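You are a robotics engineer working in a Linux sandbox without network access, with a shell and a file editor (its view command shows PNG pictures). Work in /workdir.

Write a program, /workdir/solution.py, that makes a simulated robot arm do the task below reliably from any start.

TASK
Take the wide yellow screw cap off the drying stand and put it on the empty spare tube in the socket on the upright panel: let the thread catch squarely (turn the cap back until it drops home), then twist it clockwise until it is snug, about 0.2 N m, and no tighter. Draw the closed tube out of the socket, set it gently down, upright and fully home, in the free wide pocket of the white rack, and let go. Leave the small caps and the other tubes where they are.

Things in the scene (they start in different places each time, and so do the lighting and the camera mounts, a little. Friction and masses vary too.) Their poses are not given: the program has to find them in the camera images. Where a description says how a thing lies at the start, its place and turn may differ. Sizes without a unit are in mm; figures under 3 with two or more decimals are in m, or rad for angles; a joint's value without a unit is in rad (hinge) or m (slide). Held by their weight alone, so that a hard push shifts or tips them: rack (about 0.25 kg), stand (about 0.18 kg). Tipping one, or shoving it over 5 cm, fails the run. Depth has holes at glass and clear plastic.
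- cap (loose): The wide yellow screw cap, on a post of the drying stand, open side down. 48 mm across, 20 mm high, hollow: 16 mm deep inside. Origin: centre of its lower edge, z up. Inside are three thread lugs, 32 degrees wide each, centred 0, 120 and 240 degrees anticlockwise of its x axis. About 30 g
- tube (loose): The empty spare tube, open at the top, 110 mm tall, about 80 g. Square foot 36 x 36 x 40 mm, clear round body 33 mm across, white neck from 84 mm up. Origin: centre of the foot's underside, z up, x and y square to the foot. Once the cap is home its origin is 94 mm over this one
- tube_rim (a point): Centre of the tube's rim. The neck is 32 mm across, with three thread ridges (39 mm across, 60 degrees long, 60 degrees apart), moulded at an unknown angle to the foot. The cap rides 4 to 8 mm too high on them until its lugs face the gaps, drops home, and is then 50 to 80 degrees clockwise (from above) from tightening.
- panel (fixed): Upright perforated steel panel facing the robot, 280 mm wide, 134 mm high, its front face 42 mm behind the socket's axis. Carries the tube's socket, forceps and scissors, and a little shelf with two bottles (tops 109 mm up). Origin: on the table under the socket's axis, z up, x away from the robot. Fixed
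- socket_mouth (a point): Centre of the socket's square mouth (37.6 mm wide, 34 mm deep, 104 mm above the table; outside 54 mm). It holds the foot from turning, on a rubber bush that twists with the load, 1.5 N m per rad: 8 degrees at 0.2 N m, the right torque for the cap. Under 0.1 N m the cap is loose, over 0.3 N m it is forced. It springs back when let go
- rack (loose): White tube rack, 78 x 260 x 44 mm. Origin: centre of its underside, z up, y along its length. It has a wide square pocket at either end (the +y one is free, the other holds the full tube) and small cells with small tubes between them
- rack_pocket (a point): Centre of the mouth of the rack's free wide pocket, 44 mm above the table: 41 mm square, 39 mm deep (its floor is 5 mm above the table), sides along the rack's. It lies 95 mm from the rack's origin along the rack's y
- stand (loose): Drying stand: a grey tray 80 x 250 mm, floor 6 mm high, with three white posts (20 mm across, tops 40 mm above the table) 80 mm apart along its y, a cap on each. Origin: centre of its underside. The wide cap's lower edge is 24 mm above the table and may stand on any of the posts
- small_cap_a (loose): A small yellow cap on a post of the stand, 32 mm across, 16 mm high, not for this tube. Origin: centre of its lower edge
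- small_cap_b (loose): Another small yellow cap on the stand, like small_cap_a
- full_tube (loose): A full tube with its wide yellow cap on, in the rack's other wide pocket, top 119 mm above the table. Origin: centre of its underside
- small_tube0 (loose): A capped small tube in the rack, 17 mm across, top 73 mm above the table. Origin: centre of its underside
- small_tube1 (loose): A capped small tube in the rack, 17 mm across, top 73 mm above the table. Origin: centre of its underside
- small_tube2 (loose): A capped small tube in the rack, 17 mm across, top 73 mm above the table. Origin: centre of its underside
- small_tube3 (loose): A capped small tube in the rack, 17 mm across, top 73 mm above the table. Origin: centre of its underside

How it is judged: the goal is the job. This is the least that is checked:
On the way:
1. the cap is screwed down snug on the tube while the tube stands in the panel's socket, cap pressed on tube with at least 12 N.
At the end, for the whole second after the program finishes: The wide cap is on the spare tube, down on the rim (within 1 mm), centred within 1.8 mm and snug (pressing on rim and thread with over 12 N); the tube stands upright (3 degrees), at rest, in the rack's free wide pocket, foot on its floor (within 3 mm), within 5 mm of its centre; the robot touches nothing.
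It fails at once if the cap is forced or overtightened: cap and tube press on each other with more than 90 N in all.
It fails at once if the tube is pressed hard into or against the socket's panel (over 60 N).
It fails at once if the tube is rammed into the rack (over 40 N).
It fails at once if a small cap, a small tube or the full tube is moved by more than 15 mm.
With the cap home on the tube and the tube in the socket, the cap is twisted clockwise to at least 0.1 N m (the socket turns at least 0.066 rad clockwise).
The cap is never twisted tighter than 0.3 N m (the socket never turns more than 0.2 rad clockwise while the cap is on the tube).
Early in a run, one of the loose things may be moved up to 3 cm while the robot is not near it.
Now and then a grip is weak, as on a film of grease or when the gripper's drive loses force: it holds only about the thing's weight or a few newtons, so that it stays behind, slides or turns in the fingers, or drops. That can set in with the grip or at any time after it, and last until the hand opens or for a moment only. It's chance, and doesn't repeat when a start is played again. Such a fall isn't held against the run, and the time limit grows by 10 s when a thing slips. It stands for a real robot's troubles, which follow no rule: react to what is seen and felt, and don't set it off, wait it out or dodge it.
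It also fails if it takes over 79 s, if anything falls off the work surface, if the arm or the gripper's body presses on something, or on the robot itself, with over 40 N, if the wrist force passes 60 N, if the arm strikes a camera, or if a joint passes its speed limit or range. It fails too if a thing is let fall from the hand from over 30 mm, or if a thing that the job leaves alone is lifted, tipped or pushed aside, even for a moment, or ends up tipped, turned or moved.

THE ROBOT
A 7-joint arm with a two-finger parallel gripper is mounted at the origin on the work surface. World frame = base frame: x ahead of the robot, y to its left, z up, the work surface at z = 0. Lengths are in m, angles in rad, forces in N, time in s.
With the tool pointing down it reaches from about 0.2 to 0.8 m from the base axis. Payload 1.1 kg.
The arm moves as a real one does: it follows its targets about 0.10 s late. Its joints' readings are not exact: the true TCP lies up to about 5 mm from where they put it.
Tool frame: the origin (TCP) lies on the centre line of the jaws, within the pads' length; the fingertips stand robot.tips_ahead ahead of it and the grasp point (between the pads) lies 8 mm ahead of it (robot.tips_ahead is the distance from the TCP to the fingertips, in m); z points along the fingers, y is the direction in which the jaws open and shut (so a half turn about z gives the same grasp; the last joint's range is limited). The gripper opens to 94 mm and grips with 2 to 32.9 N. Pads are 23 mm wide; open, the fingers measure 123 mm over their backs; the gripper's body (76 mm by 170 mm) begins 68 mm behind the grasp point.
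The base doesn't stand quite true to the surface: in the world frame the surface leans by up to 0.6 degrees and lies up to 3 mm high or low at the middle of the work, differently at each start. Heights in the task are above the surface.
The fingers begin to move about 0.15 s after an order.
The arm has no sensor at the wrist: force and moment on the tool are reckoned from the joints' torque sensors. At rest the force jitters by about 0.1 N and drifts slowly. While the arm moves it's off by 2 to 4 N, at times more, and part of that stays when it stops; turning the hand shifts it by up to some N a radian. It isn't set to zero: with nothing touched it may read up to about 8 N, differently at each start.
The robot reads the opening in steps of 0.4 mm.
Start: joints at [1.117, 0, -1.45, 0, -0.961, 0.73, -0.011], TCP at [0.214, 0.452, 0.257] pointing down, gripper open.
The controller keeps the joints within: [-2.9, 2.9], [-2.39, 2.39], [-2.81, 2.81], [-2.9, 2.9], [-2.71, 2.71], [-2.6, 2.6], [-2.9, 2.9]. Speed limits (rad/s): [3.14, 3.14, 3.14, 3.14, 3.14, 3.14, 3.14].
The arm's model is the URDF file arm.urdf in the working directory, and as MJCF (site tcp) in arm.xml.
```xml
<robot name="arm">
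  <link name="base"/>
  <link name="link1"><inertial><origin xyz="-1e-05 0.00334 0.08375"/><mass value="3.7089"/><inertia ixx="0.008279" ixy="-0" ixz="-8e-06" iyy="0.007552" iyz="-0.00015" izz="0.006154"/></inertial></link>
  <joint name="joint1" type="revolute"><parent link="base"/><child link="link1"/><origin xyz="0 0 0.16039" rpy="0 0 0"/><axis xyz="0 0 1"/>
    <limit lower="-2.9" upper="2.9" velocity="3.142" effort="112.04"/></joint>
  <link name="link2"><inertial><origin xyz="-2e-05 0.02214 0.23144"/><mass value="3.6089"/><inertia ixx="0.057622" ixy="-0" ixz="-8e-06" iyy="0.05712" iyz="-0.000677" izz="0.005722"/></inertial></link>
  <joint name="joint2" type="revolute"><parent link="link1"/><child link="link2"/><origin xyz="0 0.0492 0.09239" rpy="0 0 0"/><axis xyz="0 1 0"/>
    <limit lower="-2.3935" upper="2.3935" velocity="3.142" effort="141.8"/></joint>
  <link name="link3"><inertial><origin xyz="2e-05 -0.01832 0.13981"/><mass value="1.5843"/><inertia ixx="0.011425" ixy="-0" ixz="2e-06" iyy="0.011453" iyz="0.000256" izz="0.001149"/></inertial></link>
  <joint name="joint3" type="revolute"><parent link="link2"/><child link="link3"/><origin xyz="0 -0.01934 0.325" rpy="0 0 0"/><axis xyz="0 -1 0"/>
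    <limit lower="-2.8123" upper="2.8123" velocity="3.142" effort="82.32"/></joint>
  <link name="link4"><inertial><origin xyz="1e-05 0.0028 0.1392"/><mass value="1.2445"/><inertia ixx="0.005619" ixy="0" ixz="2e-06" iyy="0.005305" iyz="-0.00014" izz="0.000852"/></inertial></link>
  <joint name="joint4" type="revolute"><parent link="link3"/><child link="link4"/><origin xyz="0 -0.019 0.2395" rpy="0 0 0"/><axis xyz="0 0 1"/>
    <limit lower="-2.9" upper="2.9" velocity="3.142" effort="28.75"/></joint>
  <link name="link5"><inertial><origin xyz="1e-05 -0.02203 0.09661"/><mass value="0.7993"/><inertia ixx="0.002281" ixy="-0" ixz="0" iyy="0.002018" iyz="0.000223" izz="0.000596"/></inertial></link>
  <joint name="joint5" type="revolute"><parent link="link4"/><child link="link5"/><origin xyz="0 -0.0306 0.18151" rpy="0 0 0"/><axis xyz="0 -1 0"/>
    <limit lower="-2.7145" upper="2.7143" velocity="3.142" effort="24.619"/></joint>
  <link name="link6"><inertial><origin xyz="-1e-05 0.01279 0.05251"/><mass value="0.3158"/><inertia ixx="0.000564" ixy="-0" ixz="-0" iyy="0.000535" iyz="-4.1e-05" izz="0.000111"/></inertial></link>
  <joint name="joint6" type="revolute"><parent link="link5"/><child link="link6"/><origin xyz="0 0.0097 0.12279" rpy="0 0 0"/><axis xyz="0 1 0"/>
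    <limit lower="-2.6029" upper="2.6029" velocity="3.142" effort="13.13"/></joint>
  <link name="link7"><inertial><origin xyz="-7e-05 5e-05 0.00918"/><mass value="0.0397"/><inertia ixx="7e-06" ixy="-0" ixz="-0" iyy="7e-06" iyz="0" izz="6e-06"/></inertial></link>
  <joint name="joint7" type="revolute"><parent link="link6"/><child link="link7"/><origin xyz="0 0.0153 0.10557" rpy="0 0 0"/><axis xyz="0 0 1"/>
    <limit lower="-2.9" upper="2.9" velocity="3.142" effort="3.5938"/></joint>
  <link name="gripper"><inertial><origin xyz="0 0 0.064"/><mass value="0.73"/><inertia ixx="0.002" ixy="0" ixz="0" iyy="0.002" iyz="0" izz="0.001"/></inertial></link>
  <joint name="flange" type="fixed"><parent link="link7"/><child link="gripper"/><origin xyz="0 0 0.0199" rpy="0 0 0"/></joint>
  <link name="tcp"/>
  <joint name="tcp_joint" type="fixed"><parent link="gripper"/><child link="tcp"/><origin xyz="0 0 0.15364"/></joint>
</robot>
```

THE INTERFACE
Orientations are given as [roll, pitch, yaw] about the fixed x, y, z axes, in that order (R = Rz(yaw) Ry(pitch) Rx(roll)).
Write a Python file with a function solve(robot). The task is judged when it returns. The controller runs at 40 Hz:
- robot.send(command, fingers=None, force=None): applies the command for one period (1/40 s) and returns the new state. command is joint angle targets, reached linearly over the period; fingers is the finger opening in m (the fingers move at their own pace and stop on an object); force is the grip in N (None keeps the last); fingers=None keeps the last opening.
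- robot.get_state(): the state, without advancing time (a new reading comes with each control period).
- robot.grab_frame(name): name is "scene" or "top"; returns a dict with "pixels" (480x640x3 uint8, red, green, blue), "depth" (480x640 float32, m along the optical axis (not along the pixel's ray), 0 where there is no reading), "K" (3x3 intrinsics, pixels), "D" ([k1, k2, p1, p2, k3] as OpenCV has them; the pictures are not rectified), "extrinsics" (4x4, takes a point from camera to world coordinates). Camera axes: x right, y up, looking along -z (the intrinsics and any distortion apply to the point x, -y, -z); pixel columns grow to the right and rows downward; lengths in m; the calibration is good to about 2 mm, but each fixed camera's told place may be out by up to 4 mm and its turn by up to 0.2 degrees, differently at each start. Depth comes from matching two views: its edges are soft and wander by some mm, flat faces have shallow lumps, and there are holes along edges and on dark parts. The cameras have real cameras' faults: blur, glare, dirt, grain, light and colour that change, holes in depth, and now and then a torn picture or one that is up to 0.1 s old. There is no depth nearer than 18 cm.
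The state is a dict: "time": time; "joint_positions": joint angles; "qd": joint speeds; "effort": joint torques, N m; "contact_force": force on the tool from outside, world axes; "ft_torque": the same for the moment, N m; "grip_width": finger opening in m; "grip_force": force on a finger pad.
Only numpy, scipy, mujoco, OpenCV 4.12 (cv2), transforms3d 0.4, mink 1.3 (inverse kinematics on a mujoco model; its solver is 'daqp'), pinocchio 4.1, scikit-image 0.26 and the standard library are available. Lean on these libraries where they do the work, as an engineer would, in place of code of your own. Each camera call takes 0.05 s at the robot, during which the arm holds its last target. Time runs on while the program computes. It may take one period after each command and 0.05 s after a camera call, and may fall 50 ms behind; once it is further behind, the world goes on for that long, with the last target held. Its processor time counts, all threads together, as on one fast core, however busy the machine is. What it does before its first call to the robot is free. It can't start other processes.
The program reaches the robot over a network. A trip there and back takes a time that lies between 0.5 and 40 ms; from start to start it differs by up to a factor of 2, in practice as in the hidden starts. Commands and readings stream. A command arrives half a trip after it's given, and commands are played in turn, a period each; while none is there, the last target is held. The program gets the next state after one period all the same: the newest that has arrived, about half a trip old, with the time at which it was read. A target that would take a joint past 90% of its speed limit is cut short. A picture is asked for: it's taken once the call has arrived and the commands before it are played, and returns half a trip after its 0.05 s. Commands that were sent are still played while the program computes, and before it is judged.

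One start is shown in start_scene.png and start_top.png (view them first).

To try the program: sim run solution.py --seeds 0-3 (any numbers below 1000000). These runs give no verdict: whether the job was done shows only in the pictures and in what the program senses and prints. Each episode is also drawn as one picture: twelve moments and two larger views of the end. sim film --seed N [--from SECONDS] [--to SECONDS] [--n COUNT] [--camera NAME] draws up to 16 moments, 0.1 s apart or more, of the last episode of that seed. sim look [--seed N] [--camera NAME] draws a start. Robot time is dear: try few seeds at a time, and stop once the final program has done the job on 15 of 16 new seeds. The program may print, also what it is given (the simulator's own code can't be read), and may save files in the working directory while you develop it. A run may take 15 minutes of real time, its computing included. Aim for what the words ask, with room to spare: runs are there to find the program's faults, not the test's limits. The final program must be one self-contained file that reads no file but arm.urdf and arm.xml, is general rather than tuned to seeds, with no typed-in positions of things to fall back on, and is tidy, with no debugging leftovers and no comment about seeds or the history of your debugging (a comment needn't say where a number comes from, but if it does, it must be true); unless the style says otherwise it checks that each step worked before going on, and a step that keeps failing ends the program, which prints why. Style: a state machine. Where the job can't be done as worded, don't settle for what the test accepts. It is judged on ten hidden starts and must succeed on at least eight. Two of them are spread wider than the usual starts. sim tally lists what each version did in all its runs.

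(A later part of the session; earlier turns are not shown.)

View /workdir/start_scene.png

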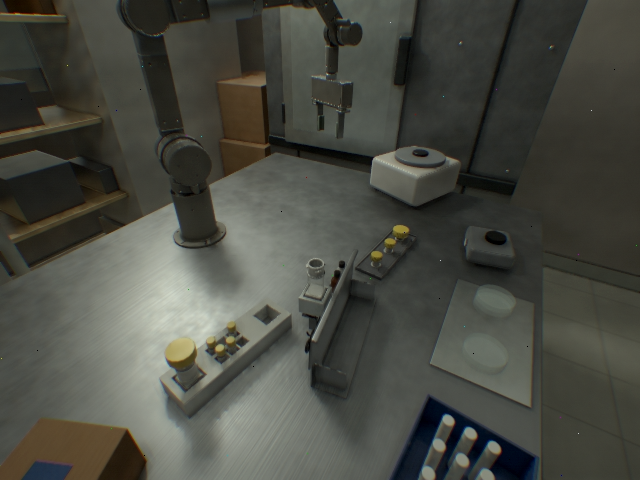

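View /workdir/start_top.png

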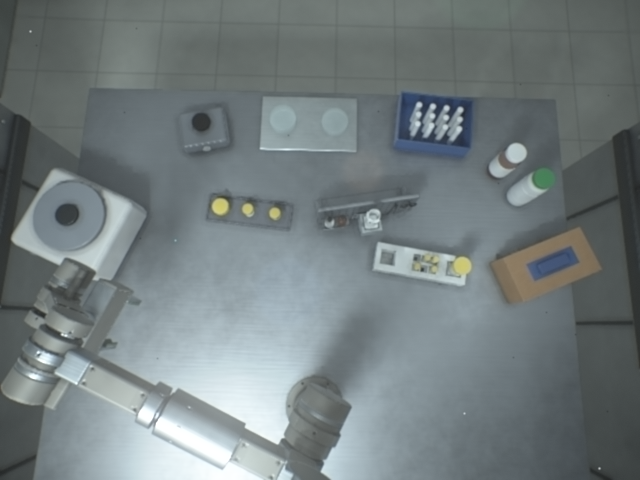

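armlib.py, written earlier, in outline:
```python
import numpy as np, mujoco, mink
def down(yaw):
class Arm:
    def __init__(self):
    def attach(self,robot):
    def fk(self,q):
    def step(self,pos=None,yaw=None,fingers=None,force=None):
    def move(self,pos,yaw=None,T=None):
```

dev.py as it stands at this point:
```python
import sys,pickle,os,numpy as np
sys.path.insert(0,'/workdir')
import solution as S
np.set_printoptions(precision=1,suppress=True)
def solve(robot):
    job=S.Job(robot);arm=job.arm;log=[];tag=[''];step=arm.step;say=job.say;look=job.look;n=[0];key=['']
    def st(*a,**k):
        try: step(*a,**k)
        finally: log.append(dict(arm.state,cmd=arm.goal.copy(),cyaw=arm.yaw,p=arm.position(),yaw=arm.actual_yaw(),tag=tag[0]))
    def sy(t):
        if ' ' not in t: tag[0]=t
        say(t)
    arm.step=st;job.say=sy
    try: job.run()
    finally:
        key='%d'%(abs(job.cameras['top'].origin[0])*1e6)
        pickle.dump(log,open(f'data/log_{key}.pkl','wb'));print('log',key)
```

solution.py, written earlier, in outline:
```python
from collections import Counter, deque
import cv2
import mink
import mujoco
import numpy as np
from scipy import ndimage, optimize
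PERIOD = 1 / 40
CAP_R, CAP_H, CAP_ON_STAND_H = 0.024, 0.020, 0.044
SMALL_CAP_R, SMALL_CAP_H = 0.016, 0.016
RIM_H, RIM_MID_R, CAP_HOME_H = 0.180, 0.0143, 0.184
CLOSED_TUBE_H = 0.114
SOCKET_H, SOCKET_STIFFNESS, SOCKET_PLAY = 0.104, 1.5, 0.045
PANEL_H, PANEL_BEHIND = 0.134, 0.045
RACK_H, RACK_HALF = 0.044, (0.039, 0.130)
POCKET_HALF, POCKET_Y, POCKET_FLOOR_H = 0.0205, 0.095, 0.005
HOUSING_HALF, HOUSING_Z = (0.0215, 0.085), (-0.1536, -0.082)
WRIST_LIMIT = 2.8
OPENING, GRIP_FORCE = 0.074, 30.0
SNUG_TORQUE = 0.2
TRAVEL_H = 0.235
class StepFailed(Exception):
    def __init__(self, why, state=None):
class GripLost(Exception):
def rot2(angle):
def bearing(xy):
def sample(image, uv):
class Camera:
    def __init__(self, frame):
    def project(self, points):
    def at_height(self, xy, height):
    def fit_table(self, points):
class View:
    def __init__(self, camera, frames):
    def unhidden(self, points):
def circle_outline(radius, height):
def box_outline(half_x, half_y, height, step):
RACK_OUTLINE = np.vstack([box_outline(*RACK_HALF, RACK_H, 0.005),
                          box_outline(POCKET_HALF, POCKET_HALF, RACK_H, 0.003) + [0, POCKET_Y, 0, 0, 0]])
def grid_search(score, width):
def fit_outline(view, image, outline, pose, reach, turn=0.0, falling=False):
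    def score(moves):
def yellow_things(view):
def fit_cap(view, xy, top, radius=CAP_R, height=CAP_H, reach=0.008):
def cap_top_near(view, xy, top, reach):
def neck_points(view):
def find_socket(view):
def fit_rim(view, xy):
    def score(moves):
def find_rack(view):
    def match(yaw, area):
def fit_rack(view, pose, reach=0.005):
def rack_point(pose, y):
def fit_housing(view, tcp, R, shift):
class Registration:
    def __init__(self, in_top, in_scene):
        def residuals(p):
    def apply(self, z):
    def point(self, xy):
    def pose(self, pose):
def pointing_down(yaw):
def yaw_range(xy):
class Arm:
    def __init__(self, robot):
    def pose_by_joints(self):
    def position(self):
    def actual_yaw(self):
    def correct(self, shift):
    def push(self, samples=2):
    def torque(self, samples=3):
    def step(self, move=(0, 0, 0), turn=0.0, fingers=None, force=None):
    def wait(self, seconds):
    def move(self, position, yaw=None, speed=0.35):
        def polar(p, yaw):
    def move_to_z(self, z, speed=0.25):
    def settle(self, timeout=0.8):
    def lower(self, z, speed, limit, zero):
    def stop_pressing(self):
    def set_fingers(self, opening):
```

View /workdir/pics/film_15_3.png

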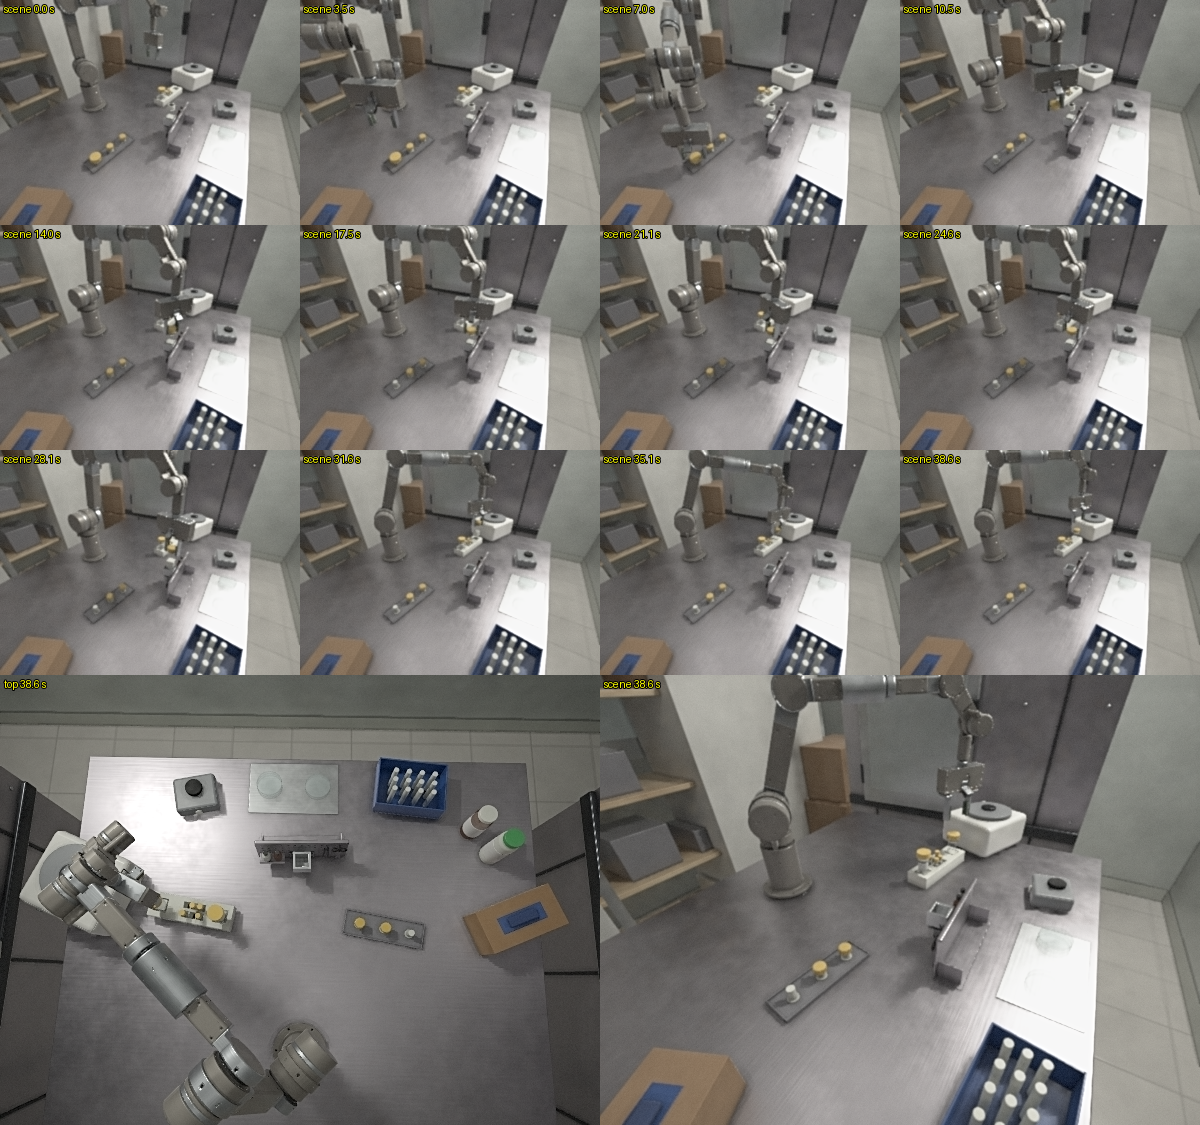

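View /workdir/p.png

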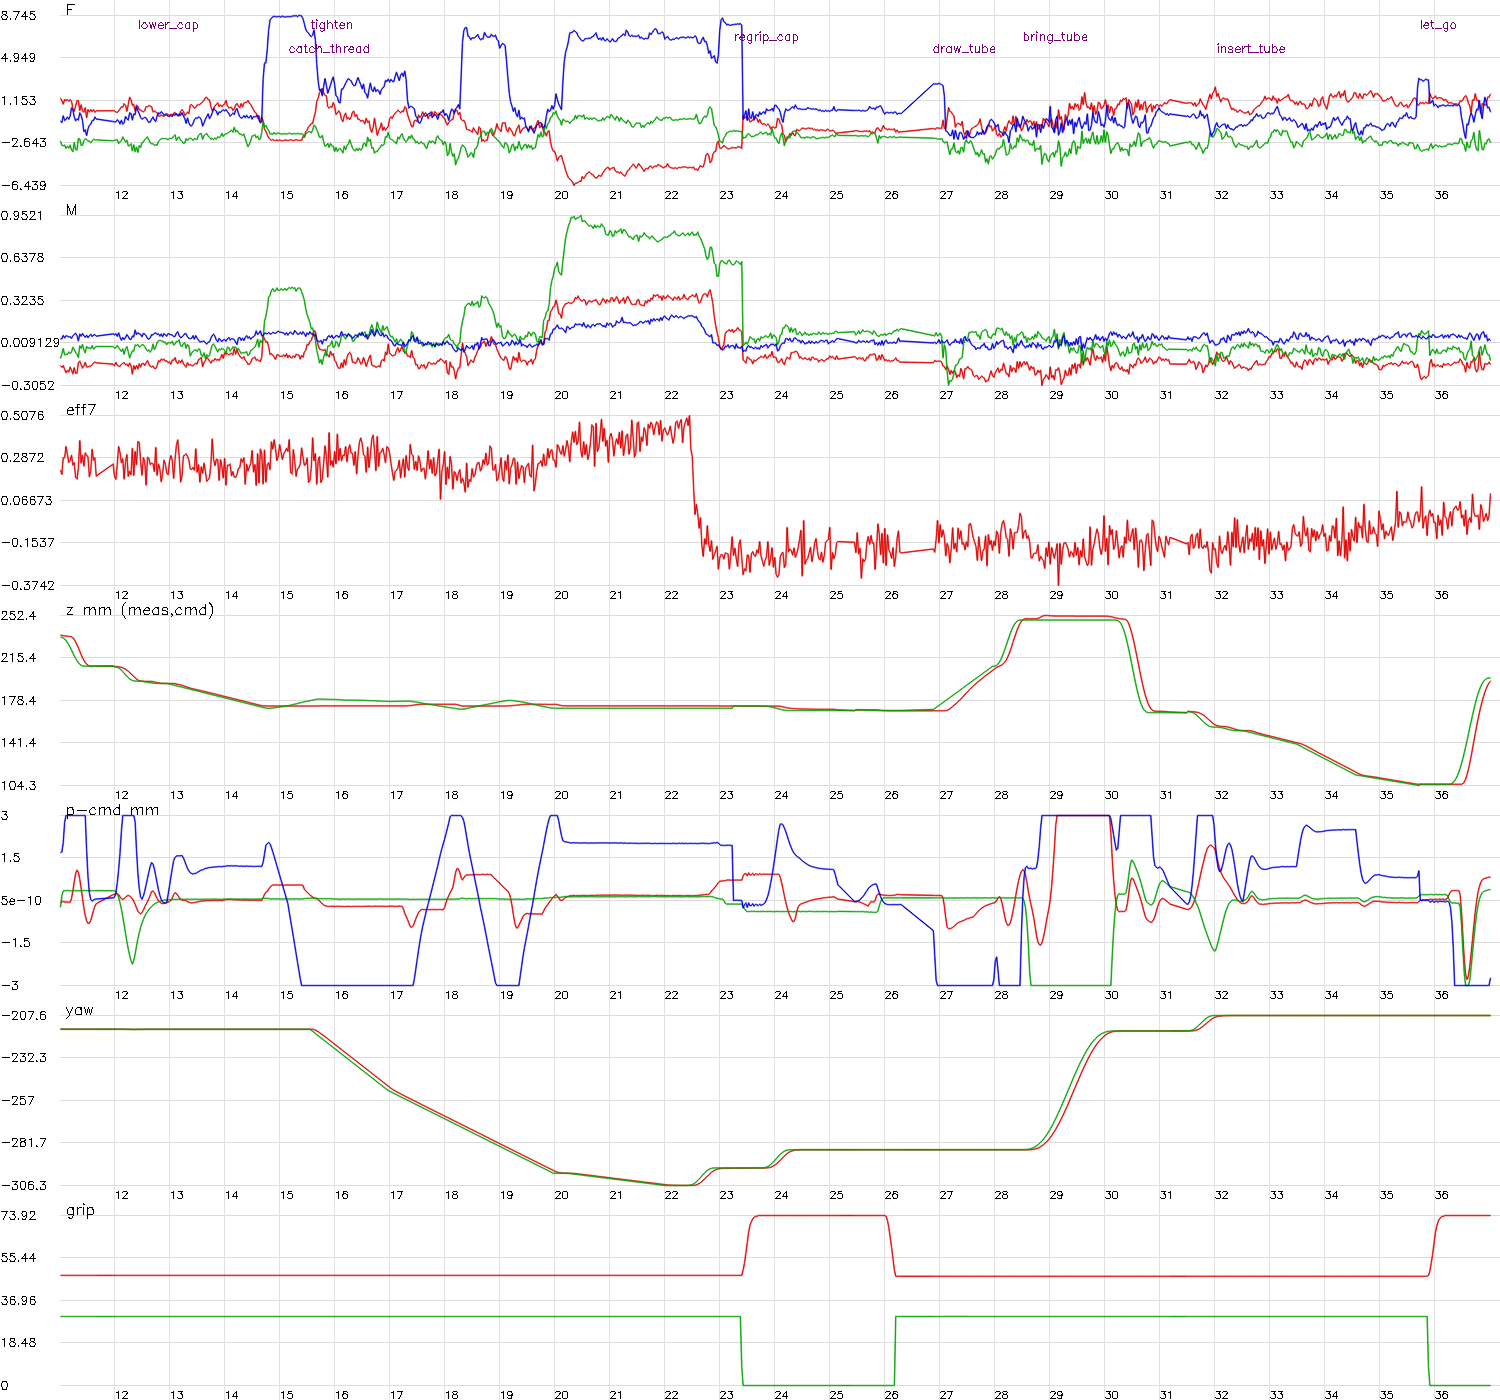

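```bash
cd /workdir; cat > t5.py <<'E'
import pickle
from solution import *
import armlib
np.set_printoptions(precision=1,suppress=True,linewidth=200)
arm=armlib.Arm();cam=None;ims=[]
for i in range(11):
    tag,st,fr=pickle.load(open(f'data/e1_{i}.pkl','rb'));cam=cam or Camera(fr['scene'][0])
    v=View(cam,fr['scene']);p,R=arm.fk(st['joint_positions']);sh,_=fit_housing(v,p,R,np.zeros(3));P=p+sh;h=P[2]-cam.at_height(P[:2],0)[2]
    if i==0: print('rim',fit_rim(v,np.array([.559,.003]))*1e3)
    if i==3: dz=.044-h;print('dz',dz)
    # plane tilts
    pts=(v.points[v.valid]-P)@R;side=np.sign((cam.origin-P)@R)
    m=(abs(pts[:,0]-side[0]*.0215)<.004)&(abs(pts[:,1])>.025)&(abs(pts[:,1])<.077)&(pts[:,2]>-.146)&(pts[:,2]<-.09)
    tx=np.linalg.lstsq(np.c_[pts[m,1:],np.ones(m.sum())],pts[m,0],rcond=None)[0]
    m=(abs(pts[:,2]+.1536)<.004)&(abs(pts[:,1])>.03)&(abs(pts[:,1])<.077)&(abs(pts[:,0])<.014)
    ty=np.polyfit(pts[m,1],pts[m,2],1)[0]
    m=(pts[:,2]<-.185)&(pts[:,2]>-.225)&(np.hypot(*pts[:,:2].T)<.03)
    c=optimize.least_squares(lambda c:np.hypot(*(pts[m,:2]-c[:2]).T)-c[2],[0,0,.022],loss='soft_l1',f_scale=.0005).x
    print(tag,'shift',sh*1e3,'tilt',np.degrees([tx[0],tx[1],ty]),'wrist',R[:2,:2]@c[:2]*1e3,c[2]*1e3,end=' ')
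    if i>=4:
        f=cap_top_near(v,P[:2],h+dz,.02);xy,s=fit_cap(v,P[:2],h+dz)
        print('depth dz %.1f'%((f[1]-h-dz)*1e3),'rgb',(xy-P[:2])*1e3,'%.2f'%s,end='')
        c0=cam.project(P).round().astype(int)-[0,25];im=cv2.resize(cv2.getRectSubPix(v.rgb[...,::-1].astype(np.uint8),(101,101),tuple(c0.tolist())),None,fx=7,fy=7,interpolation=cv2.INTER_CUBIC)
        o=circle_outline(.024,0)[:,:2];Q=[cam.at_height(P[:2]+o,h+dz),cam.at_height(P[:2]+o,h+dz-.02)]+[P+np.c_[box_outline(.0215,.085,0,.005)[:,:2],np.full(84,z)]@R.T for z in HOUSING_Z]
        for q in cam.project(np.vstack(Q)): cv2.circle(im,tuple(((q-c0+50.5)*7).astype(int).tolist()),1,(0,0,255),-1)
        ims.append(im)
    print()
cv2.imwrite('a.png',np.vstack([np.hstack(ims[1:3]),np.hstack(ims[3:5])]))
E
python t5.py
```

View /workdir/a.png

```text
rim [558.7   4.5]
start shift [ 1.2 -4.6 -1.3] tilt [ 0.9 -0.  -0.2] wrist [-0.8 -0.3] 19.733576961935945 
high shift [-5.2 -2.2 -0.8] tilt [ 0.6 -0.2 -0. ] wrist [3.7 1.1] 18.293741281655077 
hover shift [-4.1 -0.1 -1.4] tilt [0.2 0.8 0.4] wrist [ 1.8 -0.7] 19.19276126834448 
dz 0.0003372853829059566
around shift [-3.5 -0.2 -0.2] tilt [ 0.7 -0.6  3. ] wrist [ 1.3 -0.5] 19.681529439003427 
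lifted shift [-3.6 -0.2 -1. ] tilt [ 0.7  1.3 -0.6] wrist [ 1.3 -0.5] 19.37457238919002 depth dz -1.3 rgb [ 4.6 -0. ] 0.62
above0 shift [-2.6 -2.3 -0.7] tilt [ 0.5 -0.1  0.1] wrist [ 0.  -0.9] 19.095079453985843 depth dz 3.8 rgb [ 2.9 -1.7] 0.67
above1 shift [-2.7 -2.4 -0.6] tilt [-0.1 -0.3 -0.3] wrist [ 0.1 -0.8] 18.995732027749607 depth dz -1.5 rgb [ 2.1 -5.3] 0.77
above2 shift [-2.9 -2.7 -0.8] tilt [ 0.5 -0.1 -0.3] wrist [ 0.4 -1. ] 18.721019072653814 depth dz -1.1 rgb [ 3.9 -8.5] 0.88
above3 shift [-4.1 -2.7 -0.5] tilt [ 0.5 -0.5  0.3] wrist [ 1.5 -0.3] 19.33102038185937 depth dz -1.2 rgb [ 2.3 -7.1] 1.00
above4 shift [-2.9 -2.6 -0.8] tilt [ 0.5 -0.   0.3] wrist [ 0.4 -1.6] 18.51528873926741 depth dz 0.3 rgb [ 0.4 -4.2] 0.69
touch shift [-2.4 -2.4 -0.5] tilt [ 0.6  0.3 -0.4] wrist [ 1.  -2.2] 17.810424088630697 depth dz 0.9 rgb [-2.7 -7.5] 0.67
```

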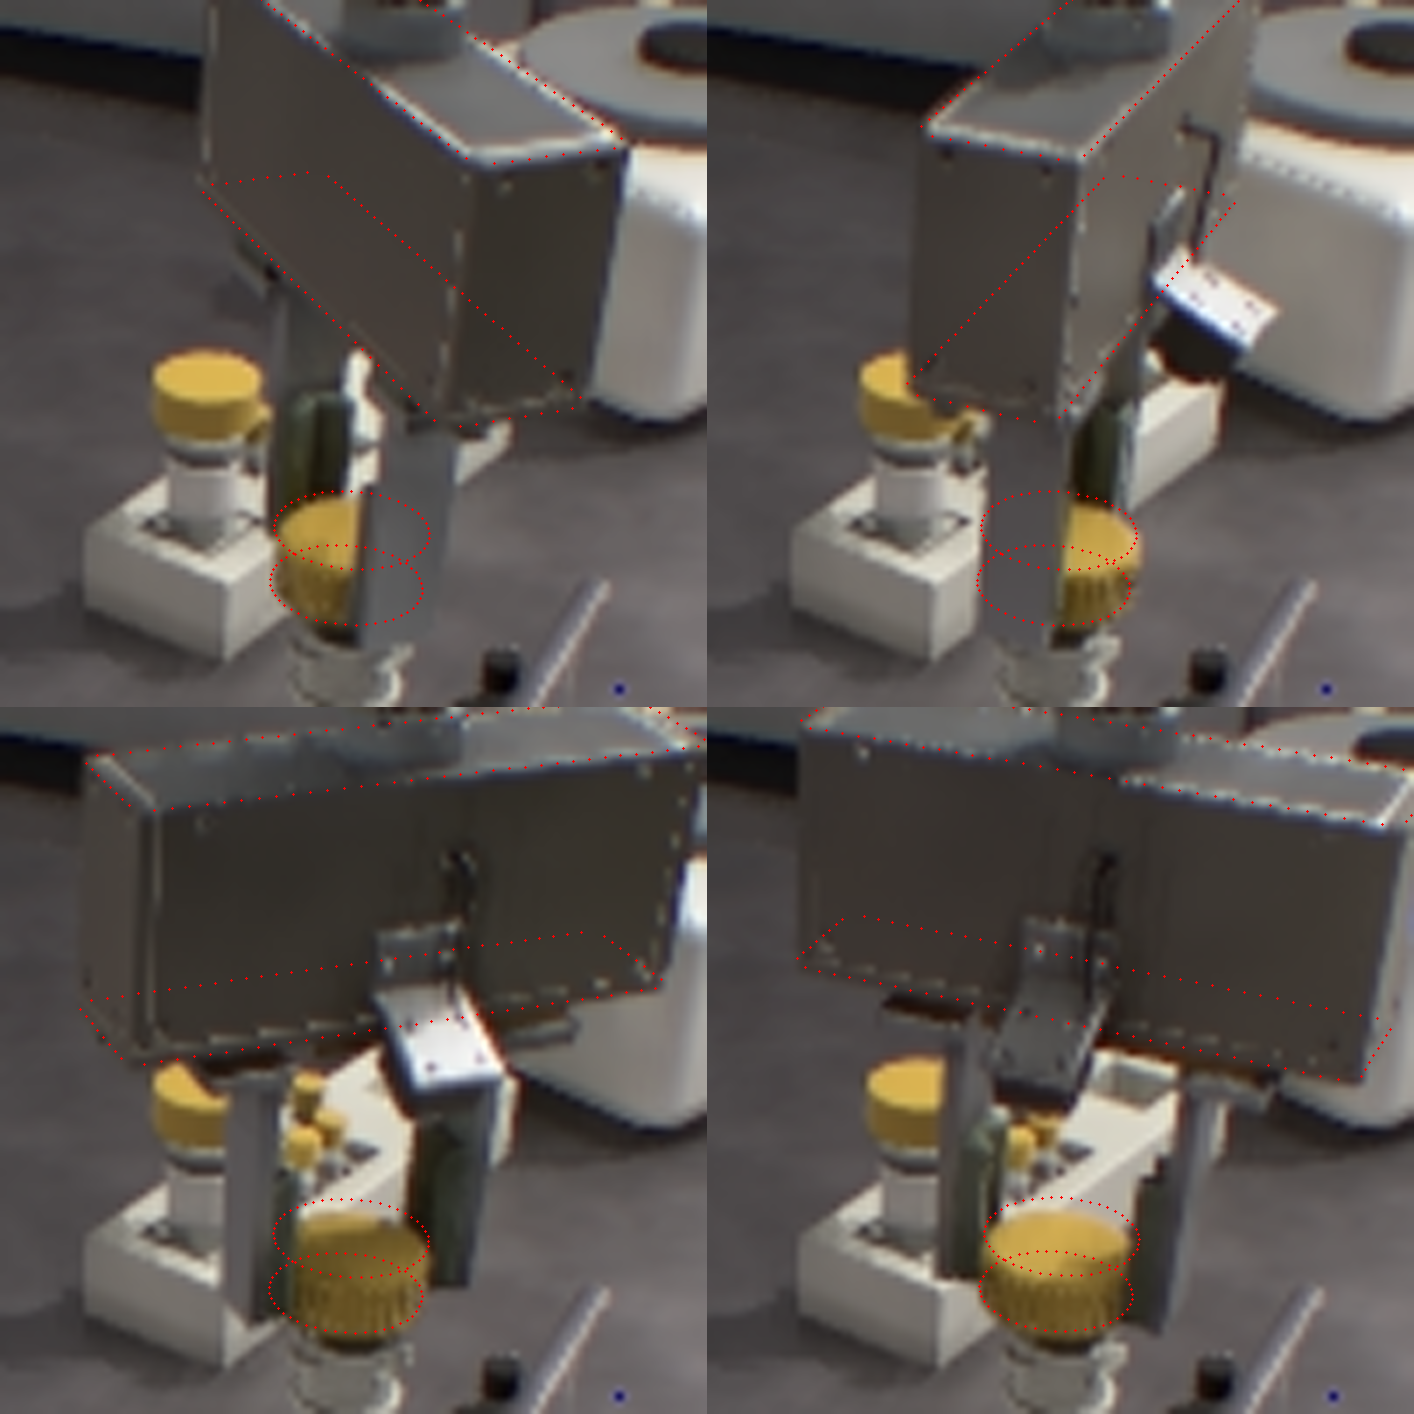

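```bash
cd /workdir; rm data/e1_[1-3].pkl; cat > dev.py <<'E'
import sys,pickle,os,numpy as np
sys.path.insert(0,'/workdir')
import solution as S
np.set_printoptions(precision=1,suppress=True)
class Tap:
    def __init__(s,r): s.r=r;s.frames=[]
    def __getattr__(s,k): return getattr(s.r,k)
    def grab_frame(s,n):
        f=s.r.grab_frame(n);s.frames.append(f);return f
def solve(robot,hook=None):
    robot=Tap(robot)
    job=S.Job(robot);arm=job.arm;log=[];tag=[''];step=arm.step;say=job.say;look=job.look;shots=[]
    def st(*a,**k):
        try: step(*a,**k)
        finally: log.append(dict(arm.state,cmd=arm.goal.copy(),cyaw=arm.yaw,p=arm.position(),yaw=arm.actual_yaw(),tag=tag[0]))
    def sy(t):
        if ' ' not in t: tag[0]=t
        say(t)
    def lk(name,*a):
        robot.frames=[];v=look(name,*a);shots.append(dict(tag=tag[0],name=name,frames=robot.frames,pose=arm.pose_by_joints(),cih=np.array(job.cap_in_hand),t=arm.state['time']));return v
    arm.step=st;job.say=sy;job.look=lk
    if hook: hook(job,tag)
    try: job.run()
    finally:
        key='%d'%(abs(job.cameras['top'].origin[0])*1e6)
        pickle.dump(log,open(f'data/log_{key}.pkl','wb'));print('log',key)
        for i,s in enumerate(shots): pickle.dump(s,open(f'data/shot_{key}_{i:02d}.pkl','wb'))
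E
sim run dev.py --seeds 0-2
```

```text
seed 0: ran (47.53 s, 0.24 s of it while the program computed)
  peaks (forces smoothed over 0.04 s; joint_speed as a share of its limit): {'wrist_N': 11.41, 'joint_speed': 0.43}
  printed:
      0.0 s  survey
      0.0 s  DBG reg [[-0.7, 0.3], [0.3, 0.1], [0.1, -0.6], [0.1, 0.9], [0.1, -0.2], [-0.1, -0.4]]
      0.0 s  DBG rack T-S [0. 0.] 0.88
      0.0 s  find_cap
      3.5 s  pick_cap
      6.1 s  DBG shift [-2.9 -4.7  5.2] True
      6.1 s  DBG cap S-T [1.9 2.2] 1.00 43.9
      6.1 s  DBG clearance 0.02 turn -0.6981317007977319
      8.9 s  bring_cap
     12.1 s  DBG shift [-1.3 -5.8  5.5] True
     12.1 s  DBG held dz -1.1 dxy(tool) [-0.6 -3.2] 0.77
     12.5 s  lower_cap
     14.8 s  DBG rest 6.0
     14.8 s  catch_thread
     15.9 s  catch_thread failed: the cap did not drop home
     15.9 s  regrip_cap
     17.9 s  DBG shift [-2.  -6.6  5.4] True
     17.9 s  DBG cap on tube dz 7.2 dxy [-2.6  7.7] 1.00
     18.8 s  catch_thread
     20.3 s  DBG home 0.5
     20.3 s  tighten
     23.5 s  tighten failed: the cap turns in the fingers
     23.5 s  regrip_cap
     25.4 s  DBG shift [-1.7 -6.4  5.2] True
     25.4 s  DBG cap on tube dz -0.5 dxy [ 1.5 -1.3] 1.00
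     26.3 s  tighten
     32.2 s  twisted to 0.179 N m
     32.2 s  DBG turned 62.6 + 9.8
     33.0 s  DBG after unwind 0.024
     33.0 s  regrip_cap
     34.6 s  DBG shift [-2.2 -5.4  5.4] True
     34.6 s  DBG cap on tube dz -0.8 dxy [ 0.4 -1.5] 1.00
     35.4 s  draw_tube
     35.4 s  DBG rack T-S [0.5 0. ] 0.51
     35.4 s  DBG rack moved 0.1
     37.8 s  bring_tube
     40.6 s  DBG shift [ 2.3 -6.2  6.7] True
     40.6 s  DBG held dz -1.1 dxy(tool) [-1.  -0.1] 0.75
     41.2 s  insert_tube
     41.7 s  DBG err [-0.  -0.1 -0.2]
     44.6 s  DBG foot 0.1
     44.6 s  let_go
     45.9 s  DBG final dz -0.2 dxy [-0.7 -1.3] 1.00
     45.9 s  done
    log 216093
seed 1: ran (47.36 s, 0.23 s of it while the program computed)
  peaks (forces smoothed over 0.04 s; joint_speed as a share of its limit): {'wrist_N': 15.6, 'joint_speed': 0.56}
  printed:
      0.0 s  survey
      0.0 s  DBG reg [[-0.1, -0.0], [0.1, -0.0], [-0.0, 0.0], [0.2, -0.4], [0.1, 0.2], [-0.2, 0.2]]
      0.0 s  DBG rack T-S [-0.  -0.1] 0.75
      0.0 s  find_cap
      3.9 s  pick_cap
      7.2 s  DBG shift [-3.6 -2.1 -1.4] True
      7.2 s  DBG cap S-T [-0.  -0.1] 0.88 43.7
      7.2 s  DBG clearance 0.007535034792876016 turn 0.3490658503988655
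      9.8 s  bring_cap
     13.2 s  DBG shift [-1.8 -3.  -1.3] True
     13.2 s  DBG held dz -0.4 dxy(tool) [ 0.1 -1.8] 0.77
     13.6 s  lower_cap
     15.9 s  DBG rest 4.9
     15.9 s  catch_thread
     16.5 s  catch_thread failed: the cap did not drop home
     16.5 s  regrip_cap
     18.2 s  DBG shift [-1.9 -3.1 -0.7] True
     18.2 s  DBG cap on tube dz 4.9 dxy [-2.7  6.2] 1.00
     19.0 s  catch_thread
     20.0 s  catch_thread failed: the cap did not drop home
     20.0 s  regrip_cap
     21.7 s  DBG shift [-1.8 -3.1 -0.8] True
     21.7 s  DBG cap on tube dz 5.4 dxy [-3.6  7.4] 1.00
     22.6 s  catch_thread
     23.2 s  catch_thread failed: the cap did not drop home
     23.2 s  regrip_cap
     25.5 s  DBG shift [-2.  -3.1 -1. ] True
     25.5 s  DBG cap on tube dz 6.0 dxy [-4.4  7.5] 1.00
     26.4 s  catch_thread
     28.5 s  DBG home -0.8
     28.5 s  tighten
     30.2 s  twisted to 0.194 N m
     30.2 s  DBG turned 16.0 + 3.9
     31.0 s  DBG after unwind -0.018
     31.0 s  regrip_cap
     33.3 s  DBG shift [-2.  -3.2 -1.3] True
     33.3 s  DBG cap on tube dz -0.5 dxy [-0.2 -0.8] 1.00
     34.1 s  draw_tube
     34.1 s  DBG rack T-S [-0.6 -0.3] 0.23
     34.1 s  DBG rack moved 0.0
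     36.3 s  bring_tube
     39.0 s  DBG shift [ 0.1 -3.  -1. ] True
     39.0 s  DBG held dz -1.2 dxy(tool) [ 0.2 -2.1] 0.79
     39.5 s  insert_tube
     40.0 s  DBG err [-0.2  0.3 -0.1]
     43.4 s  DBG foot -4.6
     43.4 s  let_go
     44.7 s  let_go failed: the tube is not seen home in the pocket
     44.7 s  find_lost
     46.0 s  find_lost failed: lost
     46.0 s  giving up: lost
    log 211331
seed 2: ran (43.97 s, 0.11 s of it while the program computed)
  peaks (forces smoothed over 0.04 s; joint_speed as a share of its limit): {'wrist_N': 8.25, 'joint_speed': 0.87}
  printed:
      0.0 s  survey
      0.0 s  DBG reg [[1.3, 0.8], [-0.4, -0.2], [0.2, -0.4], [0.3, -0.3], [-0.3, 0.2], [-0.5, 0.1]]
      0.0 s  DBG rack T-S [-0.6 -0.4] 0.70
      0.0 s  find_cap
      3.6 s  pick_cap
      7.2 s  DBG shift [-7.   1.1  0. ] True
      7.2 s  DBG clearance 0.0 turn 0.0
      8.1 s  pick_cap failed: the fingers met something on the way down
      8.1 s  find_cap
      9.5 s  pick_cap
     13.1 s  DBG shift [-4.4 -0.7 -0.6] True
     13.1 s  DBG cap S-T [ 0.3 -0.5] 0.88 43.6
     13.1 s  DBG clearance 0.02 turn -0.8726646259971647
     16.1 s  bring_cap
     19.6 s  DBG shift [-2.7 -1.9  0.6] True
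     19.6 s  DBG held dz 0.1 dxy(tool) [-0.9 -0.3] 0.79
     20.0 s  lower_cap
     22.7 s  DBG rest -0.2
     22.7 s  catch_thread
     23.1 s  DBG home -0.2
     23.1 s  tighten
     28.5 s  twisted to 0.172 N m
     28.5 s  DBG turned 75.4 + 4.6
     29.4 s  DBG after unwind -0.069
     29.4 s  regrip_cap
     31.0 s  DBG shift [-2.7 -1.4  0.6] True
     31.0 s  DBG cap on tube dz 0.0 dxy [ 1.5 -0.8] 1.00
     31.9 s  draw_tube
     31.9 s  DBG rack T-S [-0.5  0.1] 0.53
     31.9 s  DBG rack moved 0.2
     34.1 s  bring_tube
     37.1 s  DBG shift [-1.6 -1.   2.1] True
     37.1 s  DBG held dz -0.0 dxy(tool) [0.9 1.3] 0.79
     37.5 s  insert_tube
     38.0 s  DBG err [ 0.1 -0.1  0.3]
     41.0 s  DBG foot -0.0
     41.0 s  let_go
     42.4 s  DBG final dz -1.6 dxy [ 3.5 -1.2] 1.00
     42.4 s  done
    log 208292
seed 0 drawn, picture: /workdir/pics/film_18_0.png
seed 1 drawn, picture: /workdir/pics/film_18_1.png
seed 2 drawn, picture: /workdir/pics/film_18_2.png
3 run
```

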